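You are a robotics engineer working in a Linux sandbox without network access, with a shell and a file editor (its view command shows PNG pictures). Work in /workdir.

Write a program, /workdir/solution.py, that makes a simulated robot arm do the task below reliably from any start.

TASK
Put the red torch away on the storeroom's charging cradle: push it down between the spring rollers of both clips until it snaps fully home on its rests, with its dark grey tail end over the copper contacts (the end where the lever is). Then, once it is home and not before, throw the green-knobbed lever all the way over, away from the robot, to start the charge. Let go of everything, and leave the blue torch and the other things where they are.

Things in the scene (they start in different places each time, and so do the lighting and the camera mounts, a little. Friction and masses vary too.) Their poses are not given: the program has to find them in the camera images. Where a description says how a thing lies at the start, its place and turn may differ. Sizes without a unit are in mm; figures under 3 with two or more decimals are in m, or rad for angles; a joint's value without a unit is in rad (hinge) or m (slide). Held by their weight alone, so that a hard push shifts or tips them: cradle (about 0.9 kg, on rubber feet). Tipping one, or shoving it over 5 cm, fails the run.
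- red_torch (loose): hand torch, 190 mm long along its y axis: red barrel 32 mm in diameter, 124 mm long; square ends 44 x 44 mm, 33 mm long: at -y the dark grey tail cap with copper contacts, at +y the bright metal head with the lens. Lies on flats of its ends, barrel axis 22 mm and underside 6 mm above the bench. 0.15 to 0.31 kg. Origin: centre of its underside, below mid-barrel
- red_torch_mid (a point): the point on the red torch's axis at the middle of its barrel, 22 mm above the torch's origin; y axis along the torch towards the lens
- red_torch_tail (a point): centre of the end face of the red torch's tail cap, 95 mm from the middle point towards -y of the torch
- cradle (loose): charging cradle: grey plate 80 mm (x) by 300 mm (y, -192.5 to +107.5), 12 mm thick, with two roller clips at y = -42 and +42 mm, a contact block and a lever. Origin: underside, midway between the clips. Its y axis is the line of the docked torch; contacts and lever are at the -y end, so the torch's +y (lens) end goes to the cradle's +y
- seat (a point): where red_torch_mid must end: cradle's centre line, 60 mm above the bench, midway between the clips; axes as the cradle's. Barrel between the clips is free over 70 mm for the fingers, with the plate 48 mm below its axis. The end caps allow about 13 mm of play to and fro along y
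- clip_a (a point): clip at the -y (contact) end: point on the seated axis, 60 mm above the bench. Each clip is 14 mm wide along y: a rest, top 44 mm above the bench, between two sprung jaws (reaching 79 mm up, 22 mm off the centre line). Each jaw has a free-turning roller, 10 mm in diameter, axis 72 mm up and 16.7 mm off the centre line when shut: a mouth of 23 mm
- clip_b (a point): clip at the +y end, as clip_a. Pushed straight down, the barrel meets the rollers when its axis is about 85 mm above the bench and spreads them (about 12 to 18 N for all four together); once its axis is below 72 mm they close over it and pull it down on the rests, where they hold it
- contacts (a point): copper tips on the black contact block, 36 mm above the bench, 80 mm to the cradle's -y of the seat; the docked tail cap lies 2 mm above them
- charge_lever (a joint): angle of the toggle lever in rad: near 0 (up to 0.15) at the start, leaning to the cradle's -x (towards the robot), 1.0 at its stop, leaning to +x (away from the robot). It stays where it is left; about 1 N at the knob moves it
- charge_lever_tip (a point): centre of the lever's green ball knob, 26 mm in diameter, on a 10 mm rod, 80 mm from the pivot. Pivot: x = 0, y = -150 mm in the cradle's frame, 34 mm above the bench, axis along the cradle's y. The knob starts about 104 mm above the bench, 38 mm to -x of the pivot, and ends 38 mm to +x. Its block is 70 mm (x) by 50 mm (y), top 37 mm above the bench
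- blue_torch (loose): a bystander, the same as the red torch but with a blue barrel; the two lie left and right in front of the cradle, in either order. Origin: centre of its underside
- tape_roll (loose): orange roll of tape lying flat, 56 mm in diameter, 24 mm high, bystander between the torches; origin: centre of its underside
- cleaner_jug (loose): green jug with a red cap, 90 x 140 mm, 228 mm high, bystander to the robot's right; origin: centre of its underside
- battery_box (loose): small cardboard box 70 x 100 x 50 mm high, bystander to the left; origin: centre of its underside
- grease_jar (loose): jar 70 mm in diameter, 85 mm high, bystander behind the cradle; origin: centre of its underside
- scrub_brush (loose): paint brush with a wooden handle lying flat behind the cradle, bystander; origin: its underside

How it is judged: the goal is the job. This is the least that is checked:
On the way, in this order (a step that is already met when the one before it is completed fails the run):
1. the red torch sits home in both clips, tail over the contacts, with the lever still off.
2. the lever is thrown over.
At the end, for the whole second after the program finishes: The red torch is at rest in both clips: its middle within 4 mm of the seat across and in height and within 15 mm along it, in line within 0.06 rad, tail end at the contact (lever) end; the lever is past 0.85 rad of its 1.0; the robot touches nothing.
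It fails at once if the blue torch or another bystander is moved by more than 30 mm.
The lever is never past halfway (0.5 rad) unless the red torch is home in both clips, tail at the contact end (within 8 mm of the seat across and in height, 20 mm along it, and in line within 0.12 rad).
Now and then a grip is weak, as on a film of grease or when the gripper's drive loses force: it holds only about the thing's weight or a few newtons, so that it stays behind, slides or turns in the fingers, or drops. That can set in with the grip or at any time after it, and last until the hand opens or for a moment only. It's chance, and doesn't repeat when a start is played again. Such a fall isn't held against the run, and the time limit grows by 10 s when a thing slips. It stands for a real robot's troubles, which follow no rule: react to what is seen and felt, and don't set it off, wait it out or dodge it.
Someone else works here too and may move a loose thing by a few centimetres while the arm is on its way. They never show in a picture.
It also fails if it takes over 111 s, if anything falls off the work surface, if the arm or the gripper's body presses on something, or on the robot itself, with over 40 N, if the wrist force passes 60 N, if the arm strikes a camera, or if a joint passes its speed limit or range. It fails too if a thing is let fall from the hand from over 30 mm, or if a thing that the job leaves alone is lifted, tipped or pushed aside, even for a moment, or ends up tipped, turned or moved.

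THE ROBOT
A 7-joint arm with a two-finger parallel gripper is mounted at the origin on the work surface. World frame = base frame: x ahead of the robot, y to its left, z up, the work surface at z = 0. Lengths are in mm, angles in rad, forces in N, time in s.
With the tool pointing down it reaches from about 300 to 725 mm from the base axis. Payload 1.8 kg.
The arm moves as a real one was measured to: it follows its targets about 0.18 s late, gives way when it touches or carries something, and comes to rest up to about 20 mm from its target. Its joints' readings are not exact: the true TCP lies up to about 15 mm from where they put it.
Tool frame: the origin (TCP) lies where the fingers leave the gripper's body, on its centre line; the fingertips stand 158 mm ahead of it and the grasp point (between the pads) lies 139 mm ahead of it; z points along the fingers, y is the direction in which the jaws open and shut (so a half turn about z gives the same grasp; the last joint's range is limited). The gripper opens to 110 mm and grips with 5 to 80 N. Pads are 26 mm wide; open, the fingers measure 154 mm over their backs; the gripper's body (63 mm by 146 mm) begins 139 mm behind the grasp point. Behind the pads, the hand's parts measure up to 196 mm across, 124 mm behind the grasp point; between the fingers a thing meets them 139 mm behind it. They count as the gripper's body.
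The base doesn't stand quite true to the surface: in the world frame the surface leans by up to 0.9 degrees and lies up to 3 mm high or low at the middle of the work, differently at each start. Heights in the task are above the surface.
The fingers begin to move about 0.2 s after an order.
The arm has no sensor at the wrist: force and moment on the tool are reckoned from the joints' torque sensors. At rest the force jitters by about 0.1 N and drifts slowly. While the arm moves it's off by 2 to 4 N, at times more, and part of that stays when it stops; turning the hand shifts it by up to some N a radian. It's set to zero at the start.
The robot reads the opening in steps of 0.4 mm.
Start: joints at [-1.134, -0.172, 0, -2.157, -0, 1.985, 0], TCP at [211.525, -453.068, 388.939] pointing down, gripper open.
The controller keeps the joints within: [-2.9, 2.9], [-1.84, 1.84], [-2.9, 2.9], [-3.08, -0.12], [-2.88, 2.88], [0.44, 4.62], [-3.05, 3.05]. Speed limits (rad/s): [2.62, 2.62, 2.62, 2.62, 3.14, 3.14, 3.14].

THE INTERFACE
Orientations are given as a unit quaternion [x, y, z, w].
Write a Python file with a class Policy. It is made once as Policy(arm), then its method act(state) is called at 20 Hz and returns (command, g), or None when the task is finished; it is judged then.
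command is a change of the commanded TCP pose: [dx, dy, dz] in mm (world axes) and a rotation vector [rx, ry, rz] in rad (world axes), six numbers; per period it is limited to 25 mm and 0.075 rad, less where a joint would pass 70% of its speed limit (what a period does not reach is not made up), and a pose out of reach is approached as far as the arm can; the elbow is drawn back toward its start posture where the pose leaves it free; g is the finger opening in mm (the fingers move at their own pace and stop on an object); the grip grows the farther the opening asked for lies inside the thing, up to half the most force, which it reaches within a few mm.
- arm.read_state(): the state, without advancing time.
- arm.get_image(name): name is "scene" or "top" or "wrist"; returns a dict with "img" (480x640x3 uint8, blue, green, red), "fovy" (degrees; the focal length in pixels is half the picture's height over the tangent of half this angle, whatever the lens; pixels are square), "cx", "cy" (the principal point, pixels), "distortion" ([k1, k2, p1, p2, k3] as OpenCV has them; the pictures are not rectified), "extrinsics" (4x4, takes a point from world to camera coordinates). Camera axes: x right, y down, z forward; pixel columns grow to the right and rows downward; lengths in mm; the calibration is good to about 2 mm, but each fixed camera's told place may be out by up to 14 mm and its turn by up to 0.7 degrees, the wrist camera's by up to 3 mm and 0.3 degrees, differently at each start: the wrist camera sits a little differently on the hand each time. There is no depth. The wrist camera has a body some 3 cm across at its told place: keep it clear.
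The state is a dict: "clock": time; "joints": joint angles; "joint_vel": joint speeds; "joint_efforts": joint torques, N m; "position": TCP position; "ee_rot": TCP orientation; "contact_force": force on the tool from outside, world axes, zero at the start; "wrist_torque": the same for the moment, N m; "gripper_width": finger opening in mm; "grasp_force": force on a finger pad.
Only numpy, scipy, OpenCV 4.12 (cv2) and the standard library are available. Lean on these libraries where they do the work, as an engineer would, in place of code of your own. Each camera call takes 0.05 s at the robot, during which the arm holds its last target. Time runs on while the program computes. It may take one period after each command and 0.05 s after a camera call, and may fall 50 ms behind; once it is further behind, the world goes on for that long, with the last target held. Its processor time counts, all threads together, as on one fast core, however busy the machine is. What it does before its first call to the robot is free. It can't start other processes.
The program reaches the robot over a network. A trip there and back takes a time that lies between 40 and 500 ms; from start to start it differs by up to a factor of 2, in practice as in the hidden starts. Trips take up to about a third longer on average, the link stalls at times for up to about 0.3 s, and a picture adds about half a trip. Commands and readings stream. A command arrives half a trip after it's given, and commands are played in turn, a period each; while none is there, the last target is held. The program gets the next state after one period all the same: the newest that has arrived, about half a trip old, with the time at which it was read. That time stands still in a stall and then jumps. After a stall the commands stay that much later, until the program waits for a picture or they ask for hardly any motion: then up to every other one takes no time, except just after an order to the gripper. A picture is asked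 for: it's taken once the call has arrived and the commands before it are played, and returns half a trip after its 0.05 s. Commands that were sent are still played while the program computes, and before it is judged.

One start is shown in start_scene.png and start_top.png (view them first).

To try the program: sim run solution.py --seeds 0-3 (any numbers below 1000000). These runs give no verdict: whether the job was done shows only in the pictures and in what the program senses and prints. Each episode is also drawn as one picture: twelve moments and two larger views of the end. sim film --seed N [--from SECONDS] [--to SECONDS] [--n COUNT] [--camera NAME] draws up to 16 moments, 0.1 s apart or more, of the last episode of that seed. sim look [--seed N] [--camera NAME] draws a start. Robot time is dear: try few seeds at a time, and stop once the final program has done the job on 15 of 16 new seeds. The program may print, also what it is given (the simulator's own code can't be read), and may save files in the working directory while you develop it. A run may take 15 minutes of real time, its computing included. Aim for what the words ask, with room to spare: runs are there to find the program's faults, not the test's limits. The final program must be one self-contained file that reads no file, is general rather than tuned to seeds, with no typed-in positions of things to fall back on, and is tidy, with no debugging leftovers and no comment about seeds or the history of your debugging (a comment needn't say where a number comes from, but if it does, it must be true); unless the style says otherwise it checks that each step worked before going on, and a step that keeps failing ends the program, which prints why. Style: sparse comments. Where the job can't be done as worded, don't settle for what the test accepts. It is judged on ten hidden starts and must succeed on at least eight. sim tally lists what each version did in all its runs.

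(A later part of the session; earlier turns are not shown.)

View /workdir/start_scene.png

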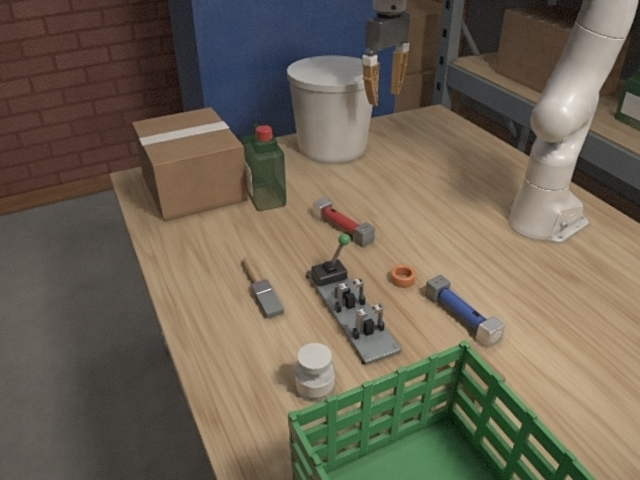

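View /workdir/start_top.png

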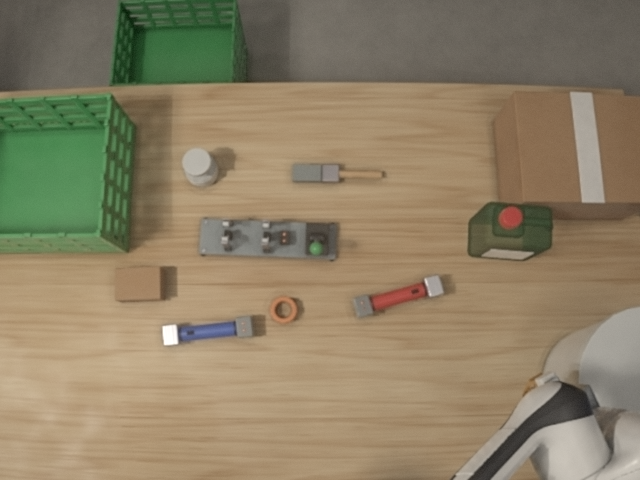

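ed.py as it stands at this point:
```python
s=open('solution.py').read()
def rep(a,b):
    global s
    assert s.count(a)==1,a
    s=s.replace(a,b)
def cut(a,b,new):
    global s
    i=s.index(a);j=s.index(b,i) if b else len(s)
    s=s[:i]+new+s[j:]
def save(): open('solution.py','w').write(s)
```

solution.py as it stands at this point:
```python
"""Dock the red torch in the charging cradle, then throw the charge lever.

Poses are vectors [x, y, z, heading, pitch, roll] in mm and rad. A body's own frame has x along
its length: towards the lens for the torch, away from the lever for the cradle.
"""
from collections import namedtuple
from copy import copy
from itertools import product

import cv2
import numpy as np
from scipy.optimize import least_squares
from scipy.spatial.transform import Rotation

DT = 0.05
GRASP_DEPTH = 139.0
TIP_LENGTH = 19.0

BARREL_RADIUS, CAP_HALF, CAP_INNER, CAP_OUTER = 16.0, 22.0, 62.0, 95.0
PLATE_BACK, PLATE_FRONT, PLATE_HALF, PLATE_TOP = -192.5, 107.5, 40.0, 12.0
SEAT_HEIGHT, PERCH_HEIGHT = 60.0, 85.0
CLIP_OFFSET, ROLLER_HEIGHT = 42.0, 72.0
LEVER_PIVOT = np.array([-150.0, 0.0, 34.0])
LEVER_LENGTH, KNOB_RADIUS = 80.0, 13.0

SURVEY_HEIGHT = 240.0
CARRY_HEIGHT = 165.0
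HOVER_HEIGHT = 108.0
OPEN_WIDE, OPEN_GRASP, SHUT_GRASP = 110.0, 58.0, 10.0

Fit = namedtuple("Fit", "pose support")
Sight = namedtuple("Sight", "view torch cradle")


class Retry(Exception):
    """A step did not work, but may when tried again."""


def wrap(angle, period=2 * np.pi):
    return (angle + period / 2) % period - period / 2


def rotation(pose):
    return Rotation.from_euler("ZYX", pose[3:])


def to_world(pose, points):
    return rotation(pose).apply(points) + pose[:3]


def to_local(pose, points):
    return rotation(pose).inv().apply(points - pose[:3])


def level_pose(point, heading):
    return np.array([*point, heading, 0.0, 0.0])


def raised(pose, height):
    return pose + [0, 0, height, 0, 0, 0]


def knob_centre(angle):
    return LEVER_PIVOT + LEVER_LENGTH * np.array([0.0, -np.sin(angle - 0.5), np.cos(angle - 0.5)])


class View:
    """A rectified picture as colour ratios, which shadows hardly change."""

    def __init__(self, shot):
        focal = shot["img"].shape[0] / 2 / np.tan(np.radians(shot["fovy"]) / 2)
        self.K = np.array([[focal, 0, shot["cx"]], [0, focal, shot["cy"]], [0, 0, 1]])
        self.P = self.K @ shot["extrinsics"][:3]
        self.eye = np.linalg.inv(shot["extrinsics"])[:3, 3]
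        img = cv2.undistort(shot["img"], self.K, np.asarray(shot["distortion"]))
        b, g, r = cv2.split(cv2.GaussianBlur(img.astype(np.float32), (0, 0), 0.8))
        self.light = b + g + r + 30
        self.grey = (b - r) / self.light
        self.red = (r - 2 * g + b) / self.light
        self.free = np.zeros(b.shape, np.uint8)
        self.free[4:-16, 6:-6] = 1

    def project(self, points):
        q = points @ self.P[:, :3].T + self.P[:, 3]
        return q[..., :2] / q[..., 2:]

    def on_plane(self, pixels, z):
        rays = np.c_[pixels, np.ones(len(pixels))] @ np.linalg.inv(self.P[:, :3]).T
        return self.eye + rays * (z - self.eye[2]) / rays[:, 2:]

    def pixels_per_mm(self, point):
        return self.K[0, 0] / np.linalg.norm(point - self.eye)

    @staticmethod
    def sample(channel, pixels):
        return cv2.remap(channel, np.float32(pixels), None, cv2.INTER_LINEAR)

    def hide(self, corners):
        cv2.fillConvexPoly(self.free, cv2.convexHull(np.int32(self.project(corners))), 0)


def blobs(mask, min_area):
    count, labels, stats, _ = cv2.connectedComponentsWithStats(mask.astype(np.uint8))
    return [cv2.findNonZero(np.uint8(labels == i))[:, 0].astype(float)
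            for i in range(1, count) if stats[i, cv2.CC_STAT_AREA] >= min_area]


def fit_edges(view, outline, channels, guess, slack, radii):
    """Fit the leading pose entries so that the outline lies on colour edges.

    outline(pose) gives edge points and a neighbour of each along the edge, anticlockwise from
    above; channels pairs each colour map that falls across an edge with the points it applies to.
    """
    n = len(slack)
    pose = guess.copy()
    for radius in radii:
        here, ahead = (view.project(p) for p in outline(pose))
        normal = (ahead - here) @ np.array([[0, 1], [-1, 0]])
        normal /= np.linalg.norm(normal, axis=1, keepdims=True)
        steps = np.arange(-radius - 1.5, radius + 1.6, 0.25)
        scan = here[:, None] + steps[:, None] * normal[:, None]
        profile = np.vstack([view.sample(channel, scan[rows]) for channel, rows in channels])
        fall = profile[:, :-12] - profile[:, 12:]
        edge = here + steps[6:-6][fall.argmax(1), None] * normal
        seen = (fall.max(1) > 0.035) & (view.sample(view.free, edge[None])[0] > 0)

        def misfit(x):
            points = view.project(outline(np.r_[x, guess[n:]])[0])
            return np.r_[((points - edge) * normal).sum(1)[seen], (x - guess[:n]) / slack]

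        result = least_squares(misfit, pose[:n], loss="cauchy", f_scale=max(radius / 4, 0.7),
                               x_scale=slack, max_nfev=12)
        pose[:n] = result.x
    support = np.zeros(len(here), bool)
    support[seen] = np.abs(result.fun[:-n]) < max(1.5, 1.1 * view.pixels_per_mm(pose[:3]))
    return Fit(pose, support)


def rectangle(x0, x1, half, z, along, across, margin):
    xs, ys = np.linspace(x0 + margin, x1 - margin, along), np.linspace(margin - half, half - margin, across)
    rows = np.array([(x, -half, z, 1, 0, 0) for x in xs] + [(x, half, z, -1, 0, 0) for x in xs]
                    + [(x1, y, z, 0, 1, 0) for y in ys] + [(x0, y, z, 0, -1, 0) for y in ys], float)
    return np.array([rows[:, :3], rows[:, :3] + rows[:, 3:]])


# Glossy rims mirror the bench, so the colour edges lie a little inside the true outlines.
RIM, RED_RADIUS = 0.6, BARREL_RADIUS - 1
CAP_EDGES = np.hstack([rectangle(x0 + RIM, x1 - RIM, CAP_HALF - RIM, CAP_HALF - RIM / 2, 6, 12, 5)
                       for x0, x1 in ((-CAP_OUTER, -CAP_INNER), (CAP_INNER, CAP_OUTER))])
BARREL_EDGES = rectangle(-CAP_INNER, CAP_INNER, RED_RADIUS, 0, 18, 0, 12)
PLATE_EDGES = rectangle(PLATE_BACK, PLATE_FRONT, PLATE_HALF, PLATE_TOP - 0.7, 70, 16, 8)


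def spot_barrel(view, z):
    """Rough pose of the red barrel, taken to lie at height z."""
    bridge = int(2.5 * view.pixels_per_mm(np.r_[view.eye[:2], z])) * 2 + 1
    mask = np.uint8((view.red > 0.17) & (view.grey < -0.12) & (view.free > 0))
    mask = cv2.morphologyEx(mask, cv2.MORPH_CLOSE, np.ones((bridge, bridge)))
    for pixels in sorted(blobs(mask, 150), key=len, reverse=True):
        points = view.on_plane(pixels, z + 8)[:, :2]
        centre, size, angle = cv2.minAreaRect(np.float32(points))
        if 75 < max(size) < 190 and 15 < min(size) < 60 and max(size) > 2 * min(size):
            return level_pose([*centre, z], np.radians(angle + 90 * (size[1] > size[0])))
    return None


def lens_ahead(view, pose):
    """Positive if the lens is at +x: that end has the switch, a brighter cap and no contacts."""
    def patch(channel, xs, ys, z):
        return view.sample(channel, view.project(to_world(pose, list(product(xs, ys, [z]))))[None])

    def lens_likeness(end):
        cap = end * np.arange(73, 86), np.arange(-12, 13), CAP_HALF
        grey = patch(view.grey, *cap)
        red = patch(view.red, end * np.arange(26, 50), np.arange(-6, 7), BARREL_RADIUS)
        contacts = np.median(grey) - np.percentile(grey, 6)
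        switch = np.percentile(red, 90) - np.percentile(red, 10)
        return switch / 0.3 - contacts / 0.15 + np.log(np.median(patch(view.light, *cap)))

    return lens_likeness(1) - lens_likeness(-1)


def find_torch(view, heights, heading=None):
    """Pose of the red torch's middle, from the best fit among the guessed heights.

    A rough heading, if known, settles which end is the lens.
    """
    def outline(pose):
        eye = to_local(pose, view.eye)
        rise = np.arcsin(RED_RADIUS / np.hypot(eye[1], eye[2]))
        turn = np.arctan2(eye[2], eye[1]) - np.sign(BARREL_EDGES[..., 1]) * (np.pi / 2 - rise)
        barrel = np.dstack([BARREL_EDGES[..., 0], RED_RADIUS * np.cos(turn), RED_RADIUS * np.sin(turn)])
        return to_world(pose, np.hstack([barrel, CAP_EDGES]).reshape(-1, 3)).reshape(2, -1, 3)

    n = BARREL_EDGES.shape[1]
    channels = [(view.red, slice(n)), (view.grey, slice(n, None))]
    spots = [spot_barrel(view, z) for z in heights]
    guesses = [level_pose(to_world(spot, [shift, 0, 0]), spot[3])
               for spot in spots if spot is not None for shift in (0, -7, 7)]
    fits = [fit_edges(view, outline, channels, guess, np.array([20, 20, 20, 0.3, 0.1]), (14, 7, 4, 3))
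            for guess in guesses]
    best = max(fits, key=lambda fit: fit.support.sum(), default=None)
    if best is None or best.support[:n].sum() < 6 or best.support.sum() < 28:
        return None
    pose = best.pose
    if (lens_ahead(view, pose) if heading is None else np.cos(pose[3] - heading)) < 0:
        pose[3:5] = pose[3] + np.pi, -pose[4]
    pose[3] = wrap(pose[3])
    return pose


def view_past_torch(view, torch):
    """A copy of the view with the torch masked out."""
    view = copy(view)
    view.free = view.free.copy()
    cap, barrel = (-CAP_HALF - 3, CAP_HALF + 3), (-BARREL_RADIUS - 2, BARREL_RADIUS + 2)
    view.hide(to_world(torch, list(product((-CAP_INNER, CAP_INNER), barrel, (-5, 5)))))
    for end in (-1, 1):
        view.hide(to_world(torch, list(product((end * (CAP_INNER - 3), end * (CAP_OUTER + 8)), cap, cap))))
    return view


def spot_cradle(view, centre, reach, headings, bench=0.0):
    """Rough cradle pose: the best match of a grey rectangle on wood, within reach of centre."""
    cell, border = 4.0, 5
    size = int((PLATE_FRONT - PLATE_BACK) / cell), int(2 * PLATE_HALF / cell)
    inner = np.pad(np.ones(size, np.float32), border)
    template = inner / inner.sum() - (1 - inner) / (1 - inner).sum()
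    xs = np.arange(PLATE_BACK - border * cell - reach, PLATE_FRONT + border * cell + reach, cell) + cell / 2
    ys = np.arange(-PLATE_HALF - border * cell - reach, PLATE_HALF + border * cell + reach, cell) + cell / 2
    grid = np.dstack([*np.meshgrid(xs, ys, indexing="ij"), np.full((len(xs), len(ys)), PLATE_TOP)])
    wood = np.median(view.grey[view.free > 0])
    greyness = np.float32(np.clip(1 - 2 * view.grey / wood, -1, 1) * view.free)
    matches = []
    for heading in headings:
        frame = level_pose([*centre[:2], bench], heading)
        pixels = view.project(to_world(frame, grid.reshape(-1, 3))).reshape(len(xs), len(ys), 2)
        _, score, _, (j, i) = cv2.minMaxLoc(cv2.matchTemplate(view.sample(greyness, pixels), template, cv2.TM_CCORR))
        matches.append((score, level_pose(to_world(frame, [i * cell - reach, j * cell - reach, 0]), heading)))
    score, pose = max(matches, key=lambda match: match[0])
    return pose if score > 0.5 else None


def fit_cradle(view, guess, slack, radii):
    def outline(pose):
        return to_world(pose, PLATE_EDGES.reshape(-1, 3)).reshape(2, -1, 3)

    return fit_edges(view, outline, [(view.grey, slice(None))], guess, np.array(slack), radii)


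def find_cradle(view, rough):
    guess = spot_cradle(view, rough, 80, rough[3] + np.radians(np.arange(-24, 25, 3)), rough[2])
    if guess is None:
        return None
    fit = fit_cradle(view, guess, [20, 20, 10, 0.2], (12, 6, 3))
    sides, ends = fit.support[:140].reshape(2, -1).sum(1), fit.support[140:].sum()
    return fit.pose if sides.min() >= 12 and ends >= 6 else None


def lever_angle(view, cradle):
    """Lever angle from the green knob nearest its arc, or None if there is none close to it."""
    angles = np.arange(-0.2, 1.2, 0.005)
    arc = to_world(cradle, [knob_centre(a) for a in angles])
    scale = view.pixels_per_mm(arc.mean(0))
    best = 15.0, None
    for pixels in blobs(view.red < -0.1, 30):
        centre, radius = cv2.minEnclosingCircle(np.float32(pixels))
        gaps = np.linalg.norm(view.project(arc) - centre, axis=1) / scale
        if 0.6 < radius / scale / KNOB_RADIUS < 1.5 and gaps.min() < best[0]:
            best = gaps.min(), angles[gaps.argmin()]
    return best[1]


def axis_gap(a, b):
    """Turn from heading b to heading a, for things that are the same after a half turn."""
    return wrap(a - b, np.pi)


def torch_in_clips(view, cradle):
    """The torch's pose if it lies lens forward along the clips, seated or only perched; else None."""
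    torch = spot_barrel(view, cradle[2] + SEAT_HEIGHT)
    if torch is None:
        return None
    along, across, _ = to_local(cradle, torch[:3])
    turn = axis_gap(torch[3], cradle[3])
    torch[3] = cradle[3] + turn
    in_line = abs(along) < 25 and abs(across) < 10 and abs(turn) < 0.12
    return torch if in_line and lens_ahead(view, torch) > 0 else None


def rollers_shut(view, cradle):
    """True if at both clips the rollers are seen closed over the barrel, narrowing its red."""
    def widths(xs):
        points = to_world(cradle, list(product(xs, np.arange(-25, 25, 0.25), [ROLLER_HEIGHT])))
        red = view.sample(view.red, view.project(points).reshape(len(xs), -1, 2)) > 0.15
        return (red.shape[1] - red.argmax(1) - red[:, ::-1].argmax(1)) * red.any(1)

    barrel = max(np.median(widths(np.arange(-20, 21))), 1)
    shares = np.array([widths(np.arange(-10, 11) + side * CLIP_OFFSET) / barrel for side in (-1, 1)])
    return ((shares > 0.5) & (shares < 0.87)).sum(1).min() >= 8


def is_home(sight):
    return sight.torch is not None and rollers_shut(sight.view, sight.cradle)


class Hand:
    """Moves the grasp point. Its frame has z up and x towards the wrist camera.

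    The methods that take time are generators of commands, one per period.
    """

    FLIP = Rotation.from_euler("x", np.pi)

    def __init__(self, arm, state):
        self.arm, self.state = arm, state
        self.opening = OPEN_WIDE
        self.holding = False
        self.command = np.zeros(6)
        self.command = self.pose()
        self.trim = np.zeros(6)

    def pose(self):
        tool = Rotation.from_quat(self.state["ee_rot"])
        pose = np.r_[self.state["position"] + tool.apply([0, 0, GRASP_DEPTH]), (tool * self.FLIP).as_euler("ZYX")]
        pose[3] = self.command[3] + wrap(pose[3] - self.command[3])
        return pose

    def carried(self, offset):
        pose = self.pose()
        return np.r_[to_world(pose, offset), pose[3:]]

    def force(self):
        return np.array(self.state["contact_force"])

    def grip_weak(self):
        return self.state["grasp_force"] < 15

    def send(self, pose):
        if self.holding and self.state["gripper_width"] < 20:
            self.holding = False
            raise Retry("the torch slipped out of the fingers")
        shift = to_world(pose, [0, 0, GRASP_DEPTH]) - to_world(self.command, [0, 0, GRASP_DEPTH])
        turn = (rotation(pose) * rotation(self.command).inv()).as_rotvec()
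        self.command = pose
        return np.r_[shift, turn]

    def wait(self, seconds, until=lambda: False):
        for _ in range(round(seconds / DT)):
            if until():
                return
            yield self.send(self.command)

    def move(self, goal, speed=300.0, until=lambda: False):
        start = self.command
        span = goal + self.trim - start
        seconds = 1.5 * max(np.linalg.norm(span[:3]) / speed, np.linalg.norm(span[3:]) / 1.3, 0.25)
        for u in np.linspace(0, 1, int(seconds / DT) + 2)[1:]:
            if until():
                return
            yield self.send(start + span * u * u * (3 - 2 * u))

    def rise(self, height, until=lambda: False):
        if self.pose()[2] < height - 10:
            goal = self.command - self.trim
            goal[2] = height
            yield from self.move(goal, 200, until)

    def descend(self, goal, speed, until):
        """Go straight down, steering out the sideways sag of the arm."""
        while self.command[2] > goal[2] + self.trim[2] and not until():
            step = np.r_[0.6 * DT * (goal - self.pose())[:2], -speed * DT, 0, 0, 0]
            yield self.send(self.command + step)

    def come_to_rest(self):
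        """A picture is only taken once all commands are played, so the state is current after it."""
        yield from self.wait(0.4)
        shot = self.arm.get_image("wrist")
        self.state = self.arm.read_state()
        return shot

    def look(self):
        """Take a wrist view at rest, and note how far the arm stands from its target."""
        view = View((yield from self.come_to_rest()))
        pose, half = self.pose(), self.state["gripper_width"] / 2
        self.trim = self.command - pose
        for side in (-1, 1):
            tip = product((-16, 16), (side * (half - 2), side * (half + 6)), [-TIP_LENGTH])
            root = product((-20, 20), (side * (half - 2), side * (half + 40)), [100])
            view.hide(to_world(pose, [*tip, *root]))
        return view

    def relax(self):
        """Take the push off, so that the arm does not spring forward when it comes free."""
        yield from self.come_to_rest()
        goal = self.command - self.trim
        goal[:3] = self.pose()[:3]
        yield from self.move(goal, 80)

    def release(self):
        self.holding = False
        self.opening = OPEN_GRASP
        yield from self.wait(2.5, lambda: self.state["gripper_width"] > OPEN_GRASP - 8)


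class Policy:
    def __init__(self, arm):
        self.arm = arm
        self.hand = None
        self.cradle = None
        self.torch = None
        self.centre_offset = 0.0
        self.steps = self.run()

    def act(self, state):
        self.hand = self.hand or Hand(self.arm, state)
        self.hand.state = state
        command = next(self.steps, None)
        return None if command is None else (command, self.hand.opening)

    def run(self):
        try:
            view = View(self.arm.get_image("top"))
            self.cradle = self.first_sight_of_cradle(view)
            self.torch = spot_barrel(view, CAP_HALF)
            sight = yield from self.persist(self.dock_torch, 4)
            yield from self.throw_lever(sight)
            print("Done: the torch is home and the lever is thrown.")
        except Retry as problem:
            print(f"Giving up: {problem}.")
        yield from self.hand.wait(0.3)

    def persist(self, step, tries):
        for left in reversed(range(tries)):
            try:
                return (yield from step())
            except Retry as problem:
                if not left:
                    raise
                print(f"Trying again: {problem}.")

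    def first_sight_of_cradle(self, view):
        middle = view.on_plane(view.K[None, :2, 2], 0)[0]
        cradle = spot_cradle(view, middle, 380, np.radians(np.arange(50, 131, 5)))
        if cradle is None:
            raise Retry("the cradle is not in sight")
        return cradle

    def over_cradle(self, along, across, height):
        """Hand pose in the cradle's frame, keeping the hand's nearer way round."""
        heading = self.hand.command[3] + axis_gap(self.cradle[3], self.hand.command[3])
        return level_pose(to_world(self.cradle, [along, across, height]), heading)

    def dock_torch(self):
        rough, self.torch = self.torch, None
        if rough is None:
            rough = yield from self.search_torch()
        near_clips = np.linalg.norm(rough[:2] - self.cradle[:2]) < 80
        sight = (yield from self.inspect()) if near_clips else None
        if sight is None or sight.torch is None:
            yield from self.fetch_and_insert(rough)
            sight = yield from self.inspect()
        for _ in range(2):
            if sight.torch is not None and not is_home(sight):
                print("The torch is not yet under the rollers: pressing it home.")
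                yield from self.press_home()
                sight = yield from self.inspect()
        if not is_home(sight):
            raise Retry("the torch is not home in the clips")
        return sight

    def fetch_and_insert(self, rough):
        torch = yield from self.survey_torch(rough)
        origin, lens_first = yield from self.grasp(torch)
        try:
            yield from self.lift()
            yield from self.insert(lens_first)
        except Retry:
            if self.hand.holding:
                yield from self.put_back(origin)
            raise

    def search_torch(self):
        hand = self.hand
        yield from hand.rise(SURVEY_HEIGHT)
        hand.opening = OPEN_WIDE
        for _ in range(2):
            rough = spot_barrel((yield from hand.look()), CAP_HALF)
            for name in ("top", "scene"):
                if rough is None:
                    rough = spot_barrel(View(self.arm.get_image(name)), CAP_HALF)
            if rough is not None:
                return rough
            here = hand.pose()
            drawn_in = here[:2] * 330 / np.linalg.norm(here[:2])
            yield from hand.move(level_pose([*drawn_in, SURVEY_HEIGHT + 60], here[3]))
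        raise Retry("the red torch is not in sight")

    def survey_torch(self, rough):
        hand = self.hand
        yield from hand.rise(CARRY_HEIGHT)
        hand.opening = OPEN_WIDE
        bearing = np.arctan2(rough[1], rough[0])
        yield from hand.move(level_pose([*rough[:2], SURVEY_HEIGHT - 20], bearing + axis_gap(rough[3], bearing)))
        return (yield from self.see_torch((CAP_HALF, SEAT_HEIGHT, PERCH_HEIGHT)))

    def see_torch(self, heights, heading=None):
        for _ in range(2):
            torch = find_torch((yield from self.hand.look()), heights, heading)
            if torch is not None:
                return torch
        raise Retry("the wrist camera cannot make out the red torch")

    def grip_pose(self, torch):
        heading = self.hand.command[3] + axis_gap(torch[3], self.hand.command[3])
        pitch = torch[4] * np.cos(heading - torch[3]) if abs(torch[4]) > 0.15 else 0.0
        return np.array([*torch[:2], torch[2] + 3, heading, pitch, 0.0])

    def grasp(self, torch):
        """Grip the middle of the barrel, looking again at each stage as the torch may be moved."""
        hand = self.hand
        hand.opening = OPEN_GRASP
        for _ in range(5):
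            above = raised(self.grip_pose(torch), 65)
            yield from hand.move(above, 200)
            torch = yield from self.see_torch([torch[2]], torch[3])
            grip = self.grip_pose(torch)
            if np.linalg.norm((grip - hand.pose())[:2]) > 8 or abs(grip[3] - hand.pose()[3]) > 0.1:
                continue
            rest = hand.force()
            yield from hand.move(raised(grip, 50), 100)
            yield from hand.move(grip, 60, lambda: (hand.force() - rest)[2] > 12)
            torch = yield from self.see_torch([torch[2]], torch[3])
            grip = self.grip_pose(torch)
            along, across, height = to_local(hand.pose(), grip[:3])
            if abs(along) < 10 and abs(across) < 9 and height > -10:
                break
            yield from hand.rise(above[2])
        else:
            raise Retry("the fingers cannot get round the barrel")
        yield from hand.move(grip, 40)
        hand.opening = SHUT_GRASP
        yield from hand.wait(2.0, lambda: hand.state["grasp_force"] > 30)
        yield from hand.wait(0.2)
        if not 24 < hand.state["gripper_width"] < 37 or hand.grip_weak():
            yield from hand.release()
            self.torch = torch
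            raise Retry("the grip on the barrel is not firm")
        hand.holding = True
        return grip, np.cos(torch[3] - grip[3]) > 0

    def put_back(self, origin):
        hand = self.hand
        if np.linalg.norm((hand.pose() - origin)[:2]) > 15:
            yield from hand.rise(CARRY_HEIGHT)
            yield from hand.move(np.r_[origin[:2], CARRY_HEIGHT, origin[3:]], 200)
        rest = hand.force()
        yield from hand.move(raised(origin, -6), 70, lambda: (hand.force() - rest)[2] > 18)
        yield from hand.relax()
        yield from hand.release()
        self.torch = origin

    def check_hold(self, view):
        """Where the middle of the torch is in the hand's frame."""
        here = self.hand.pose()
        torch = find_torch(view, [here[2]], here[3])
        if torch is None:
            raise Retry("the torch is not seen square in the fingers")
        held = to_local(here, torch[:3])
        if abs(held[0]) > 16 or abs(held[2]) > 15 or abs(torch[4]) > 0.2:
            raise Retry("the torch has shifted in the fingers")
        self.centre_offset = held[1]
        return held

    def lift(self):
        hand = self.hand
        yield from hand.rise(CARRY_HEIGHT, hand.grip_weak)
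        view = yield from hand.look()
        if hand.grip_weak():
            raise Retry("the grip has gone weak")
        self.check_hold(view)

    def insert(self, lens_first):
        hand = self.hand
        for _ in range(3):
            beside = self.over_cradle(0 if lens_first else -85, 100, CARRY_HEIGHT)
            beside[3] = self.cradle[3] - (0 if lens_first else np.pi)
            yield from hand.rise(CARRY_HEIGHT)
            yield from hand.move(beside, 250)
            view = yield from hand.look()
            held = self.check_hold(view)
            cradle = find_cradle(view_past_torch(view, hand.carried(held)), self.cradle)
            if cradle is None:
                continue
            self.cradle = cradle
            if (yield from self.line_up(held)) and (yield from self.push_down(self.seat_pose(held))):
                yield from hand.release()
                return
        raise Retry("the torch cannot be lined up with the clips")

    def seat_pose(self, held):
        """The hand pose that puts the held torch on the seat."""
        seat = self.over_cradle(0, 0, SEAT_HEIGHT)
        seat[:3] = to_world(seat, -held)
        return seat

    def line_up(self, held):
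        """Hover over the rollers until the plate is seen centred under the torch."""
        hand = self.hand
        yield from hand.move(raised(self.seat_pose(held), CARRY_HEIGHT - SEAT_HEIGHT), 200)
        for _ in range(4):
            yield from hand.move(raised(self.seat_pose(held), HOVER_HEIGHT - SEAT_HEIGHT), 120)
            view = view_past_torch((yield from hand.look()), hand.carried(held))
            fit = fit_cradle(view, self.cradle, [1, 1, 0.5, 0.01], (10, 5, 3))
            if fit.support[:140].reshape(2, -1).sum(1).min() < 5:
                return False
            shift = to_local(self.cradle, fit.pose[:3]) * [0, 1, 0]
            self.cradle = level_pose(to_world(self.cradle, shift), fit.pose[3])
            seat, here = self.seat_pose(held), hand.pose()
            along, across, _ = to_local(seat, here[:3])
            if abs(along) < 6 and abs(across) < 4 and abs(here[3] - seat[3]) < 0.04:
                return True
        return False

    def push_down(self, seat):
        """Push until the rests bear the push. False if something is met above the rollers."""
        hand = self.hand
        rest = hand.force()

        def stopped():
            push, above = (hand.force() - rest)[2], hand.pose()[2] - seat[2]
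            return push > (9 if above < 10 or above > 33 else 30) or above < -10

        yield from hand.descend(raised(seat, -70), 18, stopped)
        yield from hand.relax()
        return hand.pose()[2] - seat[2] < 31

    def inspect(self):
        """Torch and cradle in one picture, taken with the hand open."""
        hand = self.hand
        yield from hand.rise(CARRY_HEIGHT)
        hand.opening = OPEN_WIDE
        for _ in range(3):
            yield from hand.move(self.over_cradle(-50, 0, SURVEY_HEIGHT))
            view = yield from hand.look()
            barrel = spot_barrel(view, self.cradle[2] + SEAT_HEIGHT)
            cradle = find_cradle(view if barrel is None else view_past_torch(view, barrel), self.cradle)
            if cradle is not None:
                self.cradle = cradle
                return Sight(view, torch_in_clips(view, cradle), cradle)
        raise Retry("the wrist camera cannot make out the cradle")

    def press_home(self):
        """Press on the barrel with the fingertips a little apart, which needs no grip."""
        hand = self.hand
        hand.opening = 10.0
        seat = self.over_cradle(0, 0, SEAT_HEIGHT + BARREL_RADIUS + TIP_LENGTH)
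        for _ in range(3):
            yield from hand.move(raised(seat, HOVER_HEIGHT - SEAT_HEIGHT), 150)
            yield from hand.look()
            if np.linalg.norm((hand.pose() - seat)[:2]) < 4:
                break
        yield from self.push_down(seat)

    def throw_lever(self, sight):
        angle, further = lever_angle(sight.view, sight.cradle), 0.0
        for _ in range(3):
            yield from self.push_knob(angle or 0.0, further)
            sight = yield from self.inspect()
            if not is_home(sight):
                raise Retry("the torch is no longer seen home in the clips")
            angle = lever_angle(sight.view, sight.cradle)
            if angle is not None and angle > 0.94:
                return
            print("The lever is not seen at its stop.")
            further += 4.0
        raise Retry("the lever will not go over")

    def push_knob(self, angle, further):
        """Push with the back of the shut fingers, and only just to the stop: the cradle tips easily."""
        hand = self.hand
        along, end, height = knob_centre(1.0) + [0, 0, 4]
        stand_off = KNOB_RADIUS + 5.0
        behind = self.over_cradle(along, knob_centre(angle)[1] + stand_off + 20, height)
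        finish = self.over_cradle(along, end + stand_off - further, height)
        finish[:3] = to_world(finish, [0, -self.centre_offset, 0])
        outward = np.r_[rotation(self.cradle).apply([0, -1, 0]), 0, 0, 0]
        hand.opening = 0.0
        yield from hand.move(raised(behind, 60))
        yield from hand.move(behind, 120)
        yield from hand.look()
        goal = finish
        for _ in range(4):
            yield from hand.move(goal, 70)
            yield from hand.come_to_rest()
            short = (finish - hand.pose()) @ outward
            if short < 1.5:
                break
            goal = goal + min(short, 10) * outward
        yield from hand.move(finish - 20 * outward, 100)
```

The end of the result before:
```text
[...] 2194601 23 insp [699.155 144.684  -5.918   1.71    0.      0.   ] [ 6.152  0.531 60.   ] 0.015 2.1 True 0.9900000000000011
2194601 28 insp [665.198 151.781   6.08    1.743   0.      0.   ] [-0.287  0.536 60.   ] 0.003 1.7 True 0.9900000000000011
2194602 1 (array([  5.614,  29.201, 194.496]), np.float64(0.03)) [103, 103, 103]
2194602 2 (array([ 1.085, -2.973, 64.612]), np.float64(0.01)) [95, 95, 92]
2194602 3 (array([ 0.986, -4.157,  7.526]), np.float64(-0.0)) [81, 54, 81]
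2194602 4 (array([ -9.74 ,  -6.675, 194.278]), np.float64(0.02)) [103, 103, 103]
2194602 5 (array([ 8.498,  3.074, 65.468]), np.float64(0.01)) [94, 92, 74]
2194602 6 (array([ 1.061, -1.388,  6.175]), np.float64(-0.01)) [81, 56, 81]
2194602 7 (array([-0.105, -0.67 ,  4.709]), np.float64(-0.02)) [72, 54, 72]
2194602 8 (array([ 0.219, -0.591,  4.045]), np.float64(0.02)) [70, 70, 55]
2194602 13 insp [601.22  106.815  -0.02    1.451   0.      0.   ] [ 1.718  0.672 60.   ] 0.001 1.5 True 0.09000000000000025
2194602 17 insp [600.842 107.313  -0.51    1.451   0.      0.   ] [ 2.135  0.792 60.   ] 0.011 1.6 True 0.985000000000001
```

```bash
cd /workdir; python3 - <<'E'
from ed import *
rep("np.array([*torch[:2], torch[2] + 3, heading, pitch, 0.0])","np.array([*torch[:3], heading, pitch, 0.0])")
rep("raised(self.grip_pose(torch), 65)","raised(self.grip_pose(torch), 68)")
save()
E
cat > injA.py <<'E'
_pd=_P.push_down
def pd(s,seat):
    if getattr(s,'did',0): return (yield from _pd(s,seat))
    s.did=1;h=s.hand;r=h.force()
    yield from h.descend(raised(seat,15),18,lambda:(h.force()-r)[2]>4)
    yield from h.relax();return True
_P.push_down=pd
E
python3 mkdev.py injA.py; mv dev.py devA.py; python3 mkdev.py; sim run devA.py --seeds 3;  sim run dev.py --seeds 7-10
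```

```text
seed 3: ran (47.38 s, 0.75 s of it while the program computed)
  peaks (forces smoothed over 0.04 s; joint_speed as a share of its limit): {'wrist_N': 12.09, 'joint_speed': 0.35}; upsets: ['red_torch was moved 25 mm at 2.3 s']
  printed:
    rec 12161
      3.9 #1 torch (([ 528.32, -100.23,   18.59,    0.18,   -0.01]), 'hand', ([  -5.15,   13.22, -199.2 ]), 'cr', ([-262.2 ,  136.85,   18.59]), False) [90, 90, 90, 90, 90, 92, 90, 92, 90]
      6.1 #2 torch (([528.82, -96.89,  20.9 ,   0.18,  -0.02]), 'hand', ([ -0.16,   4.32, -65.17]), 'cr', ([-258.83,  136.64,   20.9 ]), False) [92, 71, 92]
      9.0 #3 torch (([528.77, -95.49,  20.49,   0.18,  -0.04]), 'hand', ([ 0.65,  2.16, -3.84]), 'cr', ([-257.44,  136.82,   20.49]), False) [71, 52, 70]
     12.6 #4 torch (([533.08, -99.83, 149.65,   0.18,  -0.04]), 'hand', ([ 0.15,  1.14, -7.47]), 'cr', ([-261.39,  132.14,  149.65]), False) [46, 33, 45]
     15.3 #5 torch (([582.2 , 167.67, 161.82,   1.46,  -0.11]), 'hand', ([ 3.66,  0.94, -2.44]), 'cr', ([  9.37, 106.52, 161.82]), False) [43, 31, 43]
     15.3    cradle [693.91 146.33   9.65] 1.51 35 33 16
     18.1    cradle [695.14 146.49   0.24] 1.508 29 9 1
     24.2    cradle [695.6  141.54   2.08] 1.502 70 61 15
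     24.2    inclips (array([-7.14,  2.62, 60.  ]), np.float64(0.002), np.float32(1.9))
     24.2    shut False
    The torch is not yet under the rollers: pressing it home.
     35.5    cradle [695.34 141.23   0.74] 1.504 70 56 14
     35.5    inclips (array([-6.28,  0.76, 60.  ]), np.float64(-0.001), np.float32(1.8))
     35.5    shut True
     35.5    shut True
     35.5    lever 0.08000000000000024
     45.4    cradle [695.41 140.62  -0.59] 1.504 68 60 14
     45.4    inclips (array([-5.92,  0.68, 60.  ]), np.float64(0.006), np.float32(1.8))
     45.4    shut True
     45.4    lever 0.9750000000000012
    Done: the torch is home and the lever is thrown.
seed 3 drawn, picture: /workdir/pics/film_10_3.png
1 run
seed 7: ran (42.37 s, 0.73 s of it while the program computed)
  peaks (forces smoothed over 0.04 s; joint_speed as a share of its limit): {'wrist_N': 25.21, 'joint_speed': 0.47}
  printed:
    rec 45916
      3.9 #1 torch (([ 528.92, -162.87,   21.  ,   -2.83,   -0.03]), 'hand', ([  -5.48,  -20.8 , -196.28]), 'cr', ([-274.43,  -25.5 ,   21.  ]), False) [106, 106, 106, 106, 106, 106, 106, 106, 106]
      6.2 #2 torch (([ 529.9 , -158.83,   22.81,   -2.82,   -0.  ]), 'hand', ([  0.6 ,   4.61, -65.15]), 'cr', ([-270.32,  -26.12,   22.81]), False) [96, 76, 96]
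      9.1 #3 torch (([ 530.47, -156.99,   24.61,   -2.83,    0.04]), 'hand', ([ 1.94,  2.83, -2.18]), 'cr', ([-268.44,  -26.53,   24.61]), False) [82, 56, 82]
     13.1 #4 torch (([ 535.85, -160.92,  156.17,    0.31,   -0.05]), 'hand', ([ 1.72,  1.38, -1.34]), 'cr', ([-271.88,  -32.24,  156.17]), False) [62, 36, 61]
     16.6 #5 torch (([424.21,  35.87, 161.83,  -1.66,  -0.04]), 'hand', ([ 1.44,  1.91, -2.47]), 'cr', ([-85.57,  96.13, 161.83]), False) [67, 67, 51]
     16.6    cradle [535.37 108.03   8.1 ] 1.503 21 28 16
     19.5    cradle [536.39 108.01   4.21] 1.516 39 16 0
     21.0    cradle [536.51 107.96   4.39] 1.515 20 37 0
     30.2    cradle [537.03 104.02   4.  ] 1.511 70 61 17
     30.2    inclips (array([ 5.9 , -0.36, 60.  ]), np.float64(0.001), np.float32(1.6))
     30.2    shut True
     30.2    shut True
     30.2    shut True
     30.2    lever 0.0400000000000002
     40.3    cradle [536.76 104.28   4.03] 1.512 63 70 18
     40.3    inclips (array([ 6.11, -0.19, 60.  ]), np.float64(0.014), np.float32(1.6))
     40.3    shut True
     40.3    lever 0.9700000000000011
    Done: the torch is home and the lever is thrown.
seed 8: ran (46.72 s, 0.68 s of it while the program computed)
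  peaks (forces smoothed over 0.04 s; joint_speed as a share of its limit): {'wrist_N': 25.33, 'joint_speed': 0.26}; upsets: ['red_torch was moved 16 mm at 6.7 s']
  printed:
    rec 85349
      5.5 #1 torch (([351.11, 276.1 ,  25.64,  -3.11,   0.03]), 'hand', ([  17.05,    6.1 , -192.56]), 'cr', ([262.93, 207.75,  25.64]), False) [107, 107, 107, 107, 107, 108, 107, 108, 107]
      7.9 #2 torch (([358.09, 292.15,  25.96,  -3.11,   0.04]), 'hand', ([  5.89,  13.33, -67.41]), 'cr', ([277.53, 198.09,  25.96]), False) [104, 73, 104]
      9.6 #3 torch (([358.06, 292.48,  26.37,  -3.11,   0.04]), 'hand', ([  2.09,   4.52, -69.38]), 'cr', ([277.85, 198.06,  26.37]), False) [96, 71, 96]
     12.5 #4 torch (([357.42, 293.6 ,  26.18,  -3.11,   0.05]), 'hand', ([-4.16, -1.63, -1.04]), 'cr', ([279.07, 198.5 ,  26.18]), False) [85, 54, 85]
     16.3 #5 torch (([362.32, 294.55, 157.57,   0.02,  -0.06]), 'hand', ([-3.03,  0.97, -1.39]), 'cr', ([279.15, 193.51, 157.57]), False) [63, 45, 65]
     19.8 #6 torch (([510.57, -48.04, 162.37,  -1.38,  -0.03]), 'hand', ([-1.94,  0.32, -1.25]), 'cr', ([-83.98, 107.  , 162.37]), False) [60, 60, 40]
     19.8    cradle [606.93  55.     3.65] 1.755 21 30 16
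     23.0    cradle [609.22  55.04  -0.4 ] 1.751 17 20 0
     24.6    cradle [609.24  55.43  -0.91] 1.749 13 39 0
     34.0    cradle [608.98  51.16  -0.75] 1.751 64 62 17
     34.0    inclips (array([ 5.44,  1.32, 60.  ]), np.float64(-0.014), np.float32(2.1))
     34.0    shut True
     34.0    shut True
     34.0    shut True
     34.0    lever 0.020000000000000184
     44.6    cradle [608.83  51.2   -1.28] 1.75 58 70 18
     44.6    inclips (array([ 6.29,  1.32, 60.  ]), np.float64(-0.006), np.float32(2.2))
     44.6    shut True
     44.6    lever 1.000000000000001
    Done: the torch is home and the lever is thrown.
seed 9: stopped at 111.01 s: out of time (111.01 s, 0.85 s of it while the program computed)
  peaks (forces smoothed over 0.04 s; joint_speed as a share of its limit): {'wrist_N': 25.89, 'joint_speed': 0.31}; upsets: ['red_torch was moved 22 mm at 6.3 s']
  printed:
    rec 52146
      5.3 #1 torch (([423.41, 235.29,  20.95,  -2.53,   0.02]), 'hand', ([  -6.24,   -9.33, -197.47]), 'cr', ([133.23,  99.38,  20.95]), False) [95, 96, 95, 95, 95, 95, 95, 95, 95]
      7.5 #2 torch (([400.97, 227.32,  21.74,  -2.53,  -0.02]), 'hand', ([-25.96,   5.74, -66.57]), 'cr', ([129.27, 122.86,  21.74]), False) [90, 71, 87]
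      9.1 #3 torch (([401.32, 228.02,  22.52,  -2.53,   0.02]), 'hand', ([ -2.22,   3.69, -67.28]), 'cr', ([129.9 , 122.39,  22.52]), False) [90, 70, 89]
     11.9 #4 torch (([399.96, 229.13,  23.41,  -2.53,   0.02]), 'hand', ([ 2.78,  0.57, -2.31]), 'cr', ([131.24, 123.54,  23.41]), False) [81, 54, 81]
     15.4 #5 torch (([409.74, 230.54, 157.76,   0.62,  -0.04]), 'hand', ([ 4.09, -0.74, -0.52]), 'cr', ([130.92, 113.67, 157.76]), False) [38, 17, 59]
     18.9 #6 torch (([457.52,  14.36, 150.85,  -1.39,  -0.08]), 'hand', ([  5.09,   0.22, -10.83]), 'cr', ([-90.27, 104.15, 150.85]), False) [40, 31, 45]
     18.9    cradle [541.69 106.5   -3.85] 1.753 20 33 15
     21.7    cradle [541.3  106.44  -3.88] 1.751 17 21 0
     30.7    cradle [541.   101.56  -9.72] 1.751 49 58 16
     30.7    inclips (array([-5.18,  0.66, 60.  ]), np.float64(-0.01), np.float32(1.2))
     30.7    shut False
    The torch is not yet under the rollers: pressing it home.
     41.4    cradle [540.72 102.13  -9.72] 1.752 50 61 16
     41.4    inclips (array([-4.32,  0.1 , 60.  ]), np.float64(-0.023), np.float32(1.5))
     41.4    shut False
    The torch is not yet under the rollers: pressing it home.
     51.9    cradle [540.76 102.07 -10.07] 1.752 49 60 15
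     51.9    inclips (array([-4.5 ,  0.17, 60.  ]), np.float64(-0.015), np.float32(1.4))
     51.9    shut False
    Trying again: the torch is not home in the clips.
     54.8    cradle [540.77 101.9  -10.39] 1.753 50 59 12
     54.8    inclips (array([-4.66,  0.33, 60.  ]), np.float64(-0.002), np.float32(1.4))
     54.8    shut False
    The torch is not yet under the rollers: pressing it home.
     65.9    cradle [540.82 101.84 -10.16] 1.753 49 59 14
     65.9    inclips (array([-3.62,  0.11, 60.  ]), np.float64(-0.021), np.float32(1.5))
     65.9    shut False
    The torch is not yet under the rollers: pressing it home.
     76.8    cradle [540.76 102.03  -9.78] 1.752 50 58 16
     76.8    inclips (array([-4.12,  0.39, 60.  ]), np.float64(0.003), np.float32(1.5))
     76.8    shut False
    Trying again: the torch is not home in the clips.
     79.6    cradle [540.76 102.2  -10.28] 1.752 51 60 14
     79.6    inclips (array([-4.49,  0.53, 60.  ]), np.float64(-0.016), np.float32(1.5))
     79.6    shut False
    The torch is not yet under the rollers: pressing it home.
     90.8    cradle [540.76 102.27  -9.39] 1.752 48 59 16
     90.8    inclips (array([-3.96,  0.41, 60.  ]), np.float64(0.001), np.float32(1.6))
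     90.8    shut False
    The torch is not yet under the rollers: pressing it home.
    101.4    cradle [540.81 102.09  -9.5 ] 1.753 47 59 16
    101.4    inclips (array([-4.34,  0.43, 60.  ]), np.float64(0.002), np.float32(1.4))
    101.4    shut False
    Trying again: the torch is not home in the clips.
    104.3    cradle [540.86 101.37 -10.17] 1.752 50 59 16
    104.3    inclips (array([-4.25,  0.18, 60.  ]), np.float64(-0.001), np.float32(1.4))
    104.3    shut False
    The torch is not yet under the rollers: pressing it home.
seed 10: ran (42.48 s, 0.78 s of it while the program computed)
  peaks (forces smoothed over 0.04 s; joint_speed as a share of its limit): {'wrist_N': 24.94, 'joint_speed': 0.31}
  printed:
    rec 34973
      3.4 #1 torch (([ 493.42, -191.67,   18.82,   -0.4 ,    0.03]), 'hand', ([  17.07,  -17.26, -199.02]), 'cr', ([-238.99,   88.1 ,   18.82]), False) [95, 95, 96, 97, 96, 95, 95, 96, 95]
      5.5 #2 torch (([ 493.2 , -188.05,   19.68,   -0.4 ,    0.03]), 'hand', ([ -4.74,   2.44, -65.39]), 'cr', ([-235.4 ,   88.63,   19.68]), False) [86, 86, 80]
      8.3 #3 torch (([ 493.98, -187.12,   22.34,   -0.4 ,   -0.  ]), 'hand', ([-0.32,  1.65, -1.73]), 'cr', ([-234.41,   87.94,   22.34]), False) [65, 65, 60]
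     11.8 #4 torch (([ 497.89, -191.  ,  155.14,   -0.4 ,   -0.02]), 'hand', ([-0.37,  2.99, -2.7 ]), 'cr', ([-237.94,   83.7 ,  155.14]), False) [52, 53, 43]
     15.1 #5 torch (([499.38,  54.31, 155.08,   1.45,  -0.01]), 'hand', ([ 0.43,  3.2 , -5.42]), 'cr', ([  6.58, 103.6 , 155.08]), False) [51, 49, 51]
     15.1    cradle [613.03  20.92   1.18] 1.484 32 29 16
     17.8    cradle [611.5   19.92   1.17] 1.481 27 0 2
     19.8 #7 torch (([511.76,  28.95, 163.3 ,   1.5 ,  -0.02]), 'hand', ([ 0.86,  3.11, -4.94]), 'cr', ([ -0.77, 101.59, 162.11]), False) [49, 48, 51]
     19.8    cradle [612.56  20.33   0.82] 1.481 34 31 16
     22.4    cradle [611.68  20.36  -1.89] 1.479 27 15 0
     30.8    cradle [610.66  14.85  -2.84] 1.479 67 69 13
     30.8    inclips (array([-0.53,  0.16, 60.  ]), np.float64(-0.005), np.float32(1.6))
     30.8    shut True
     30.8    shut True
     30.8    shut True
     30.8    lever 0.09500000000000025
     40.5    cradle [610.56  14.52  -4.17] 1.479 67 70 14
     40.5    inclips (array([ 0.36,  0.27, 60.  ]), np.float64(0.006), np.float32(1.6))
     40.5    shut True
     40.5    lever 1.005000000000001
    Done: the torch is home and the lever is thrown.
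seed 7 drawn, picture: /workdir/pics/film_14_7.png
seed 8 drawn, picture: /workdir/pics/film_14_8.png
seed 9 drawn, picture: /workdir/pics/film_14_9.png
seed 10 drawn, picture: /workdir/pics/film_14_10.png
4 run
```

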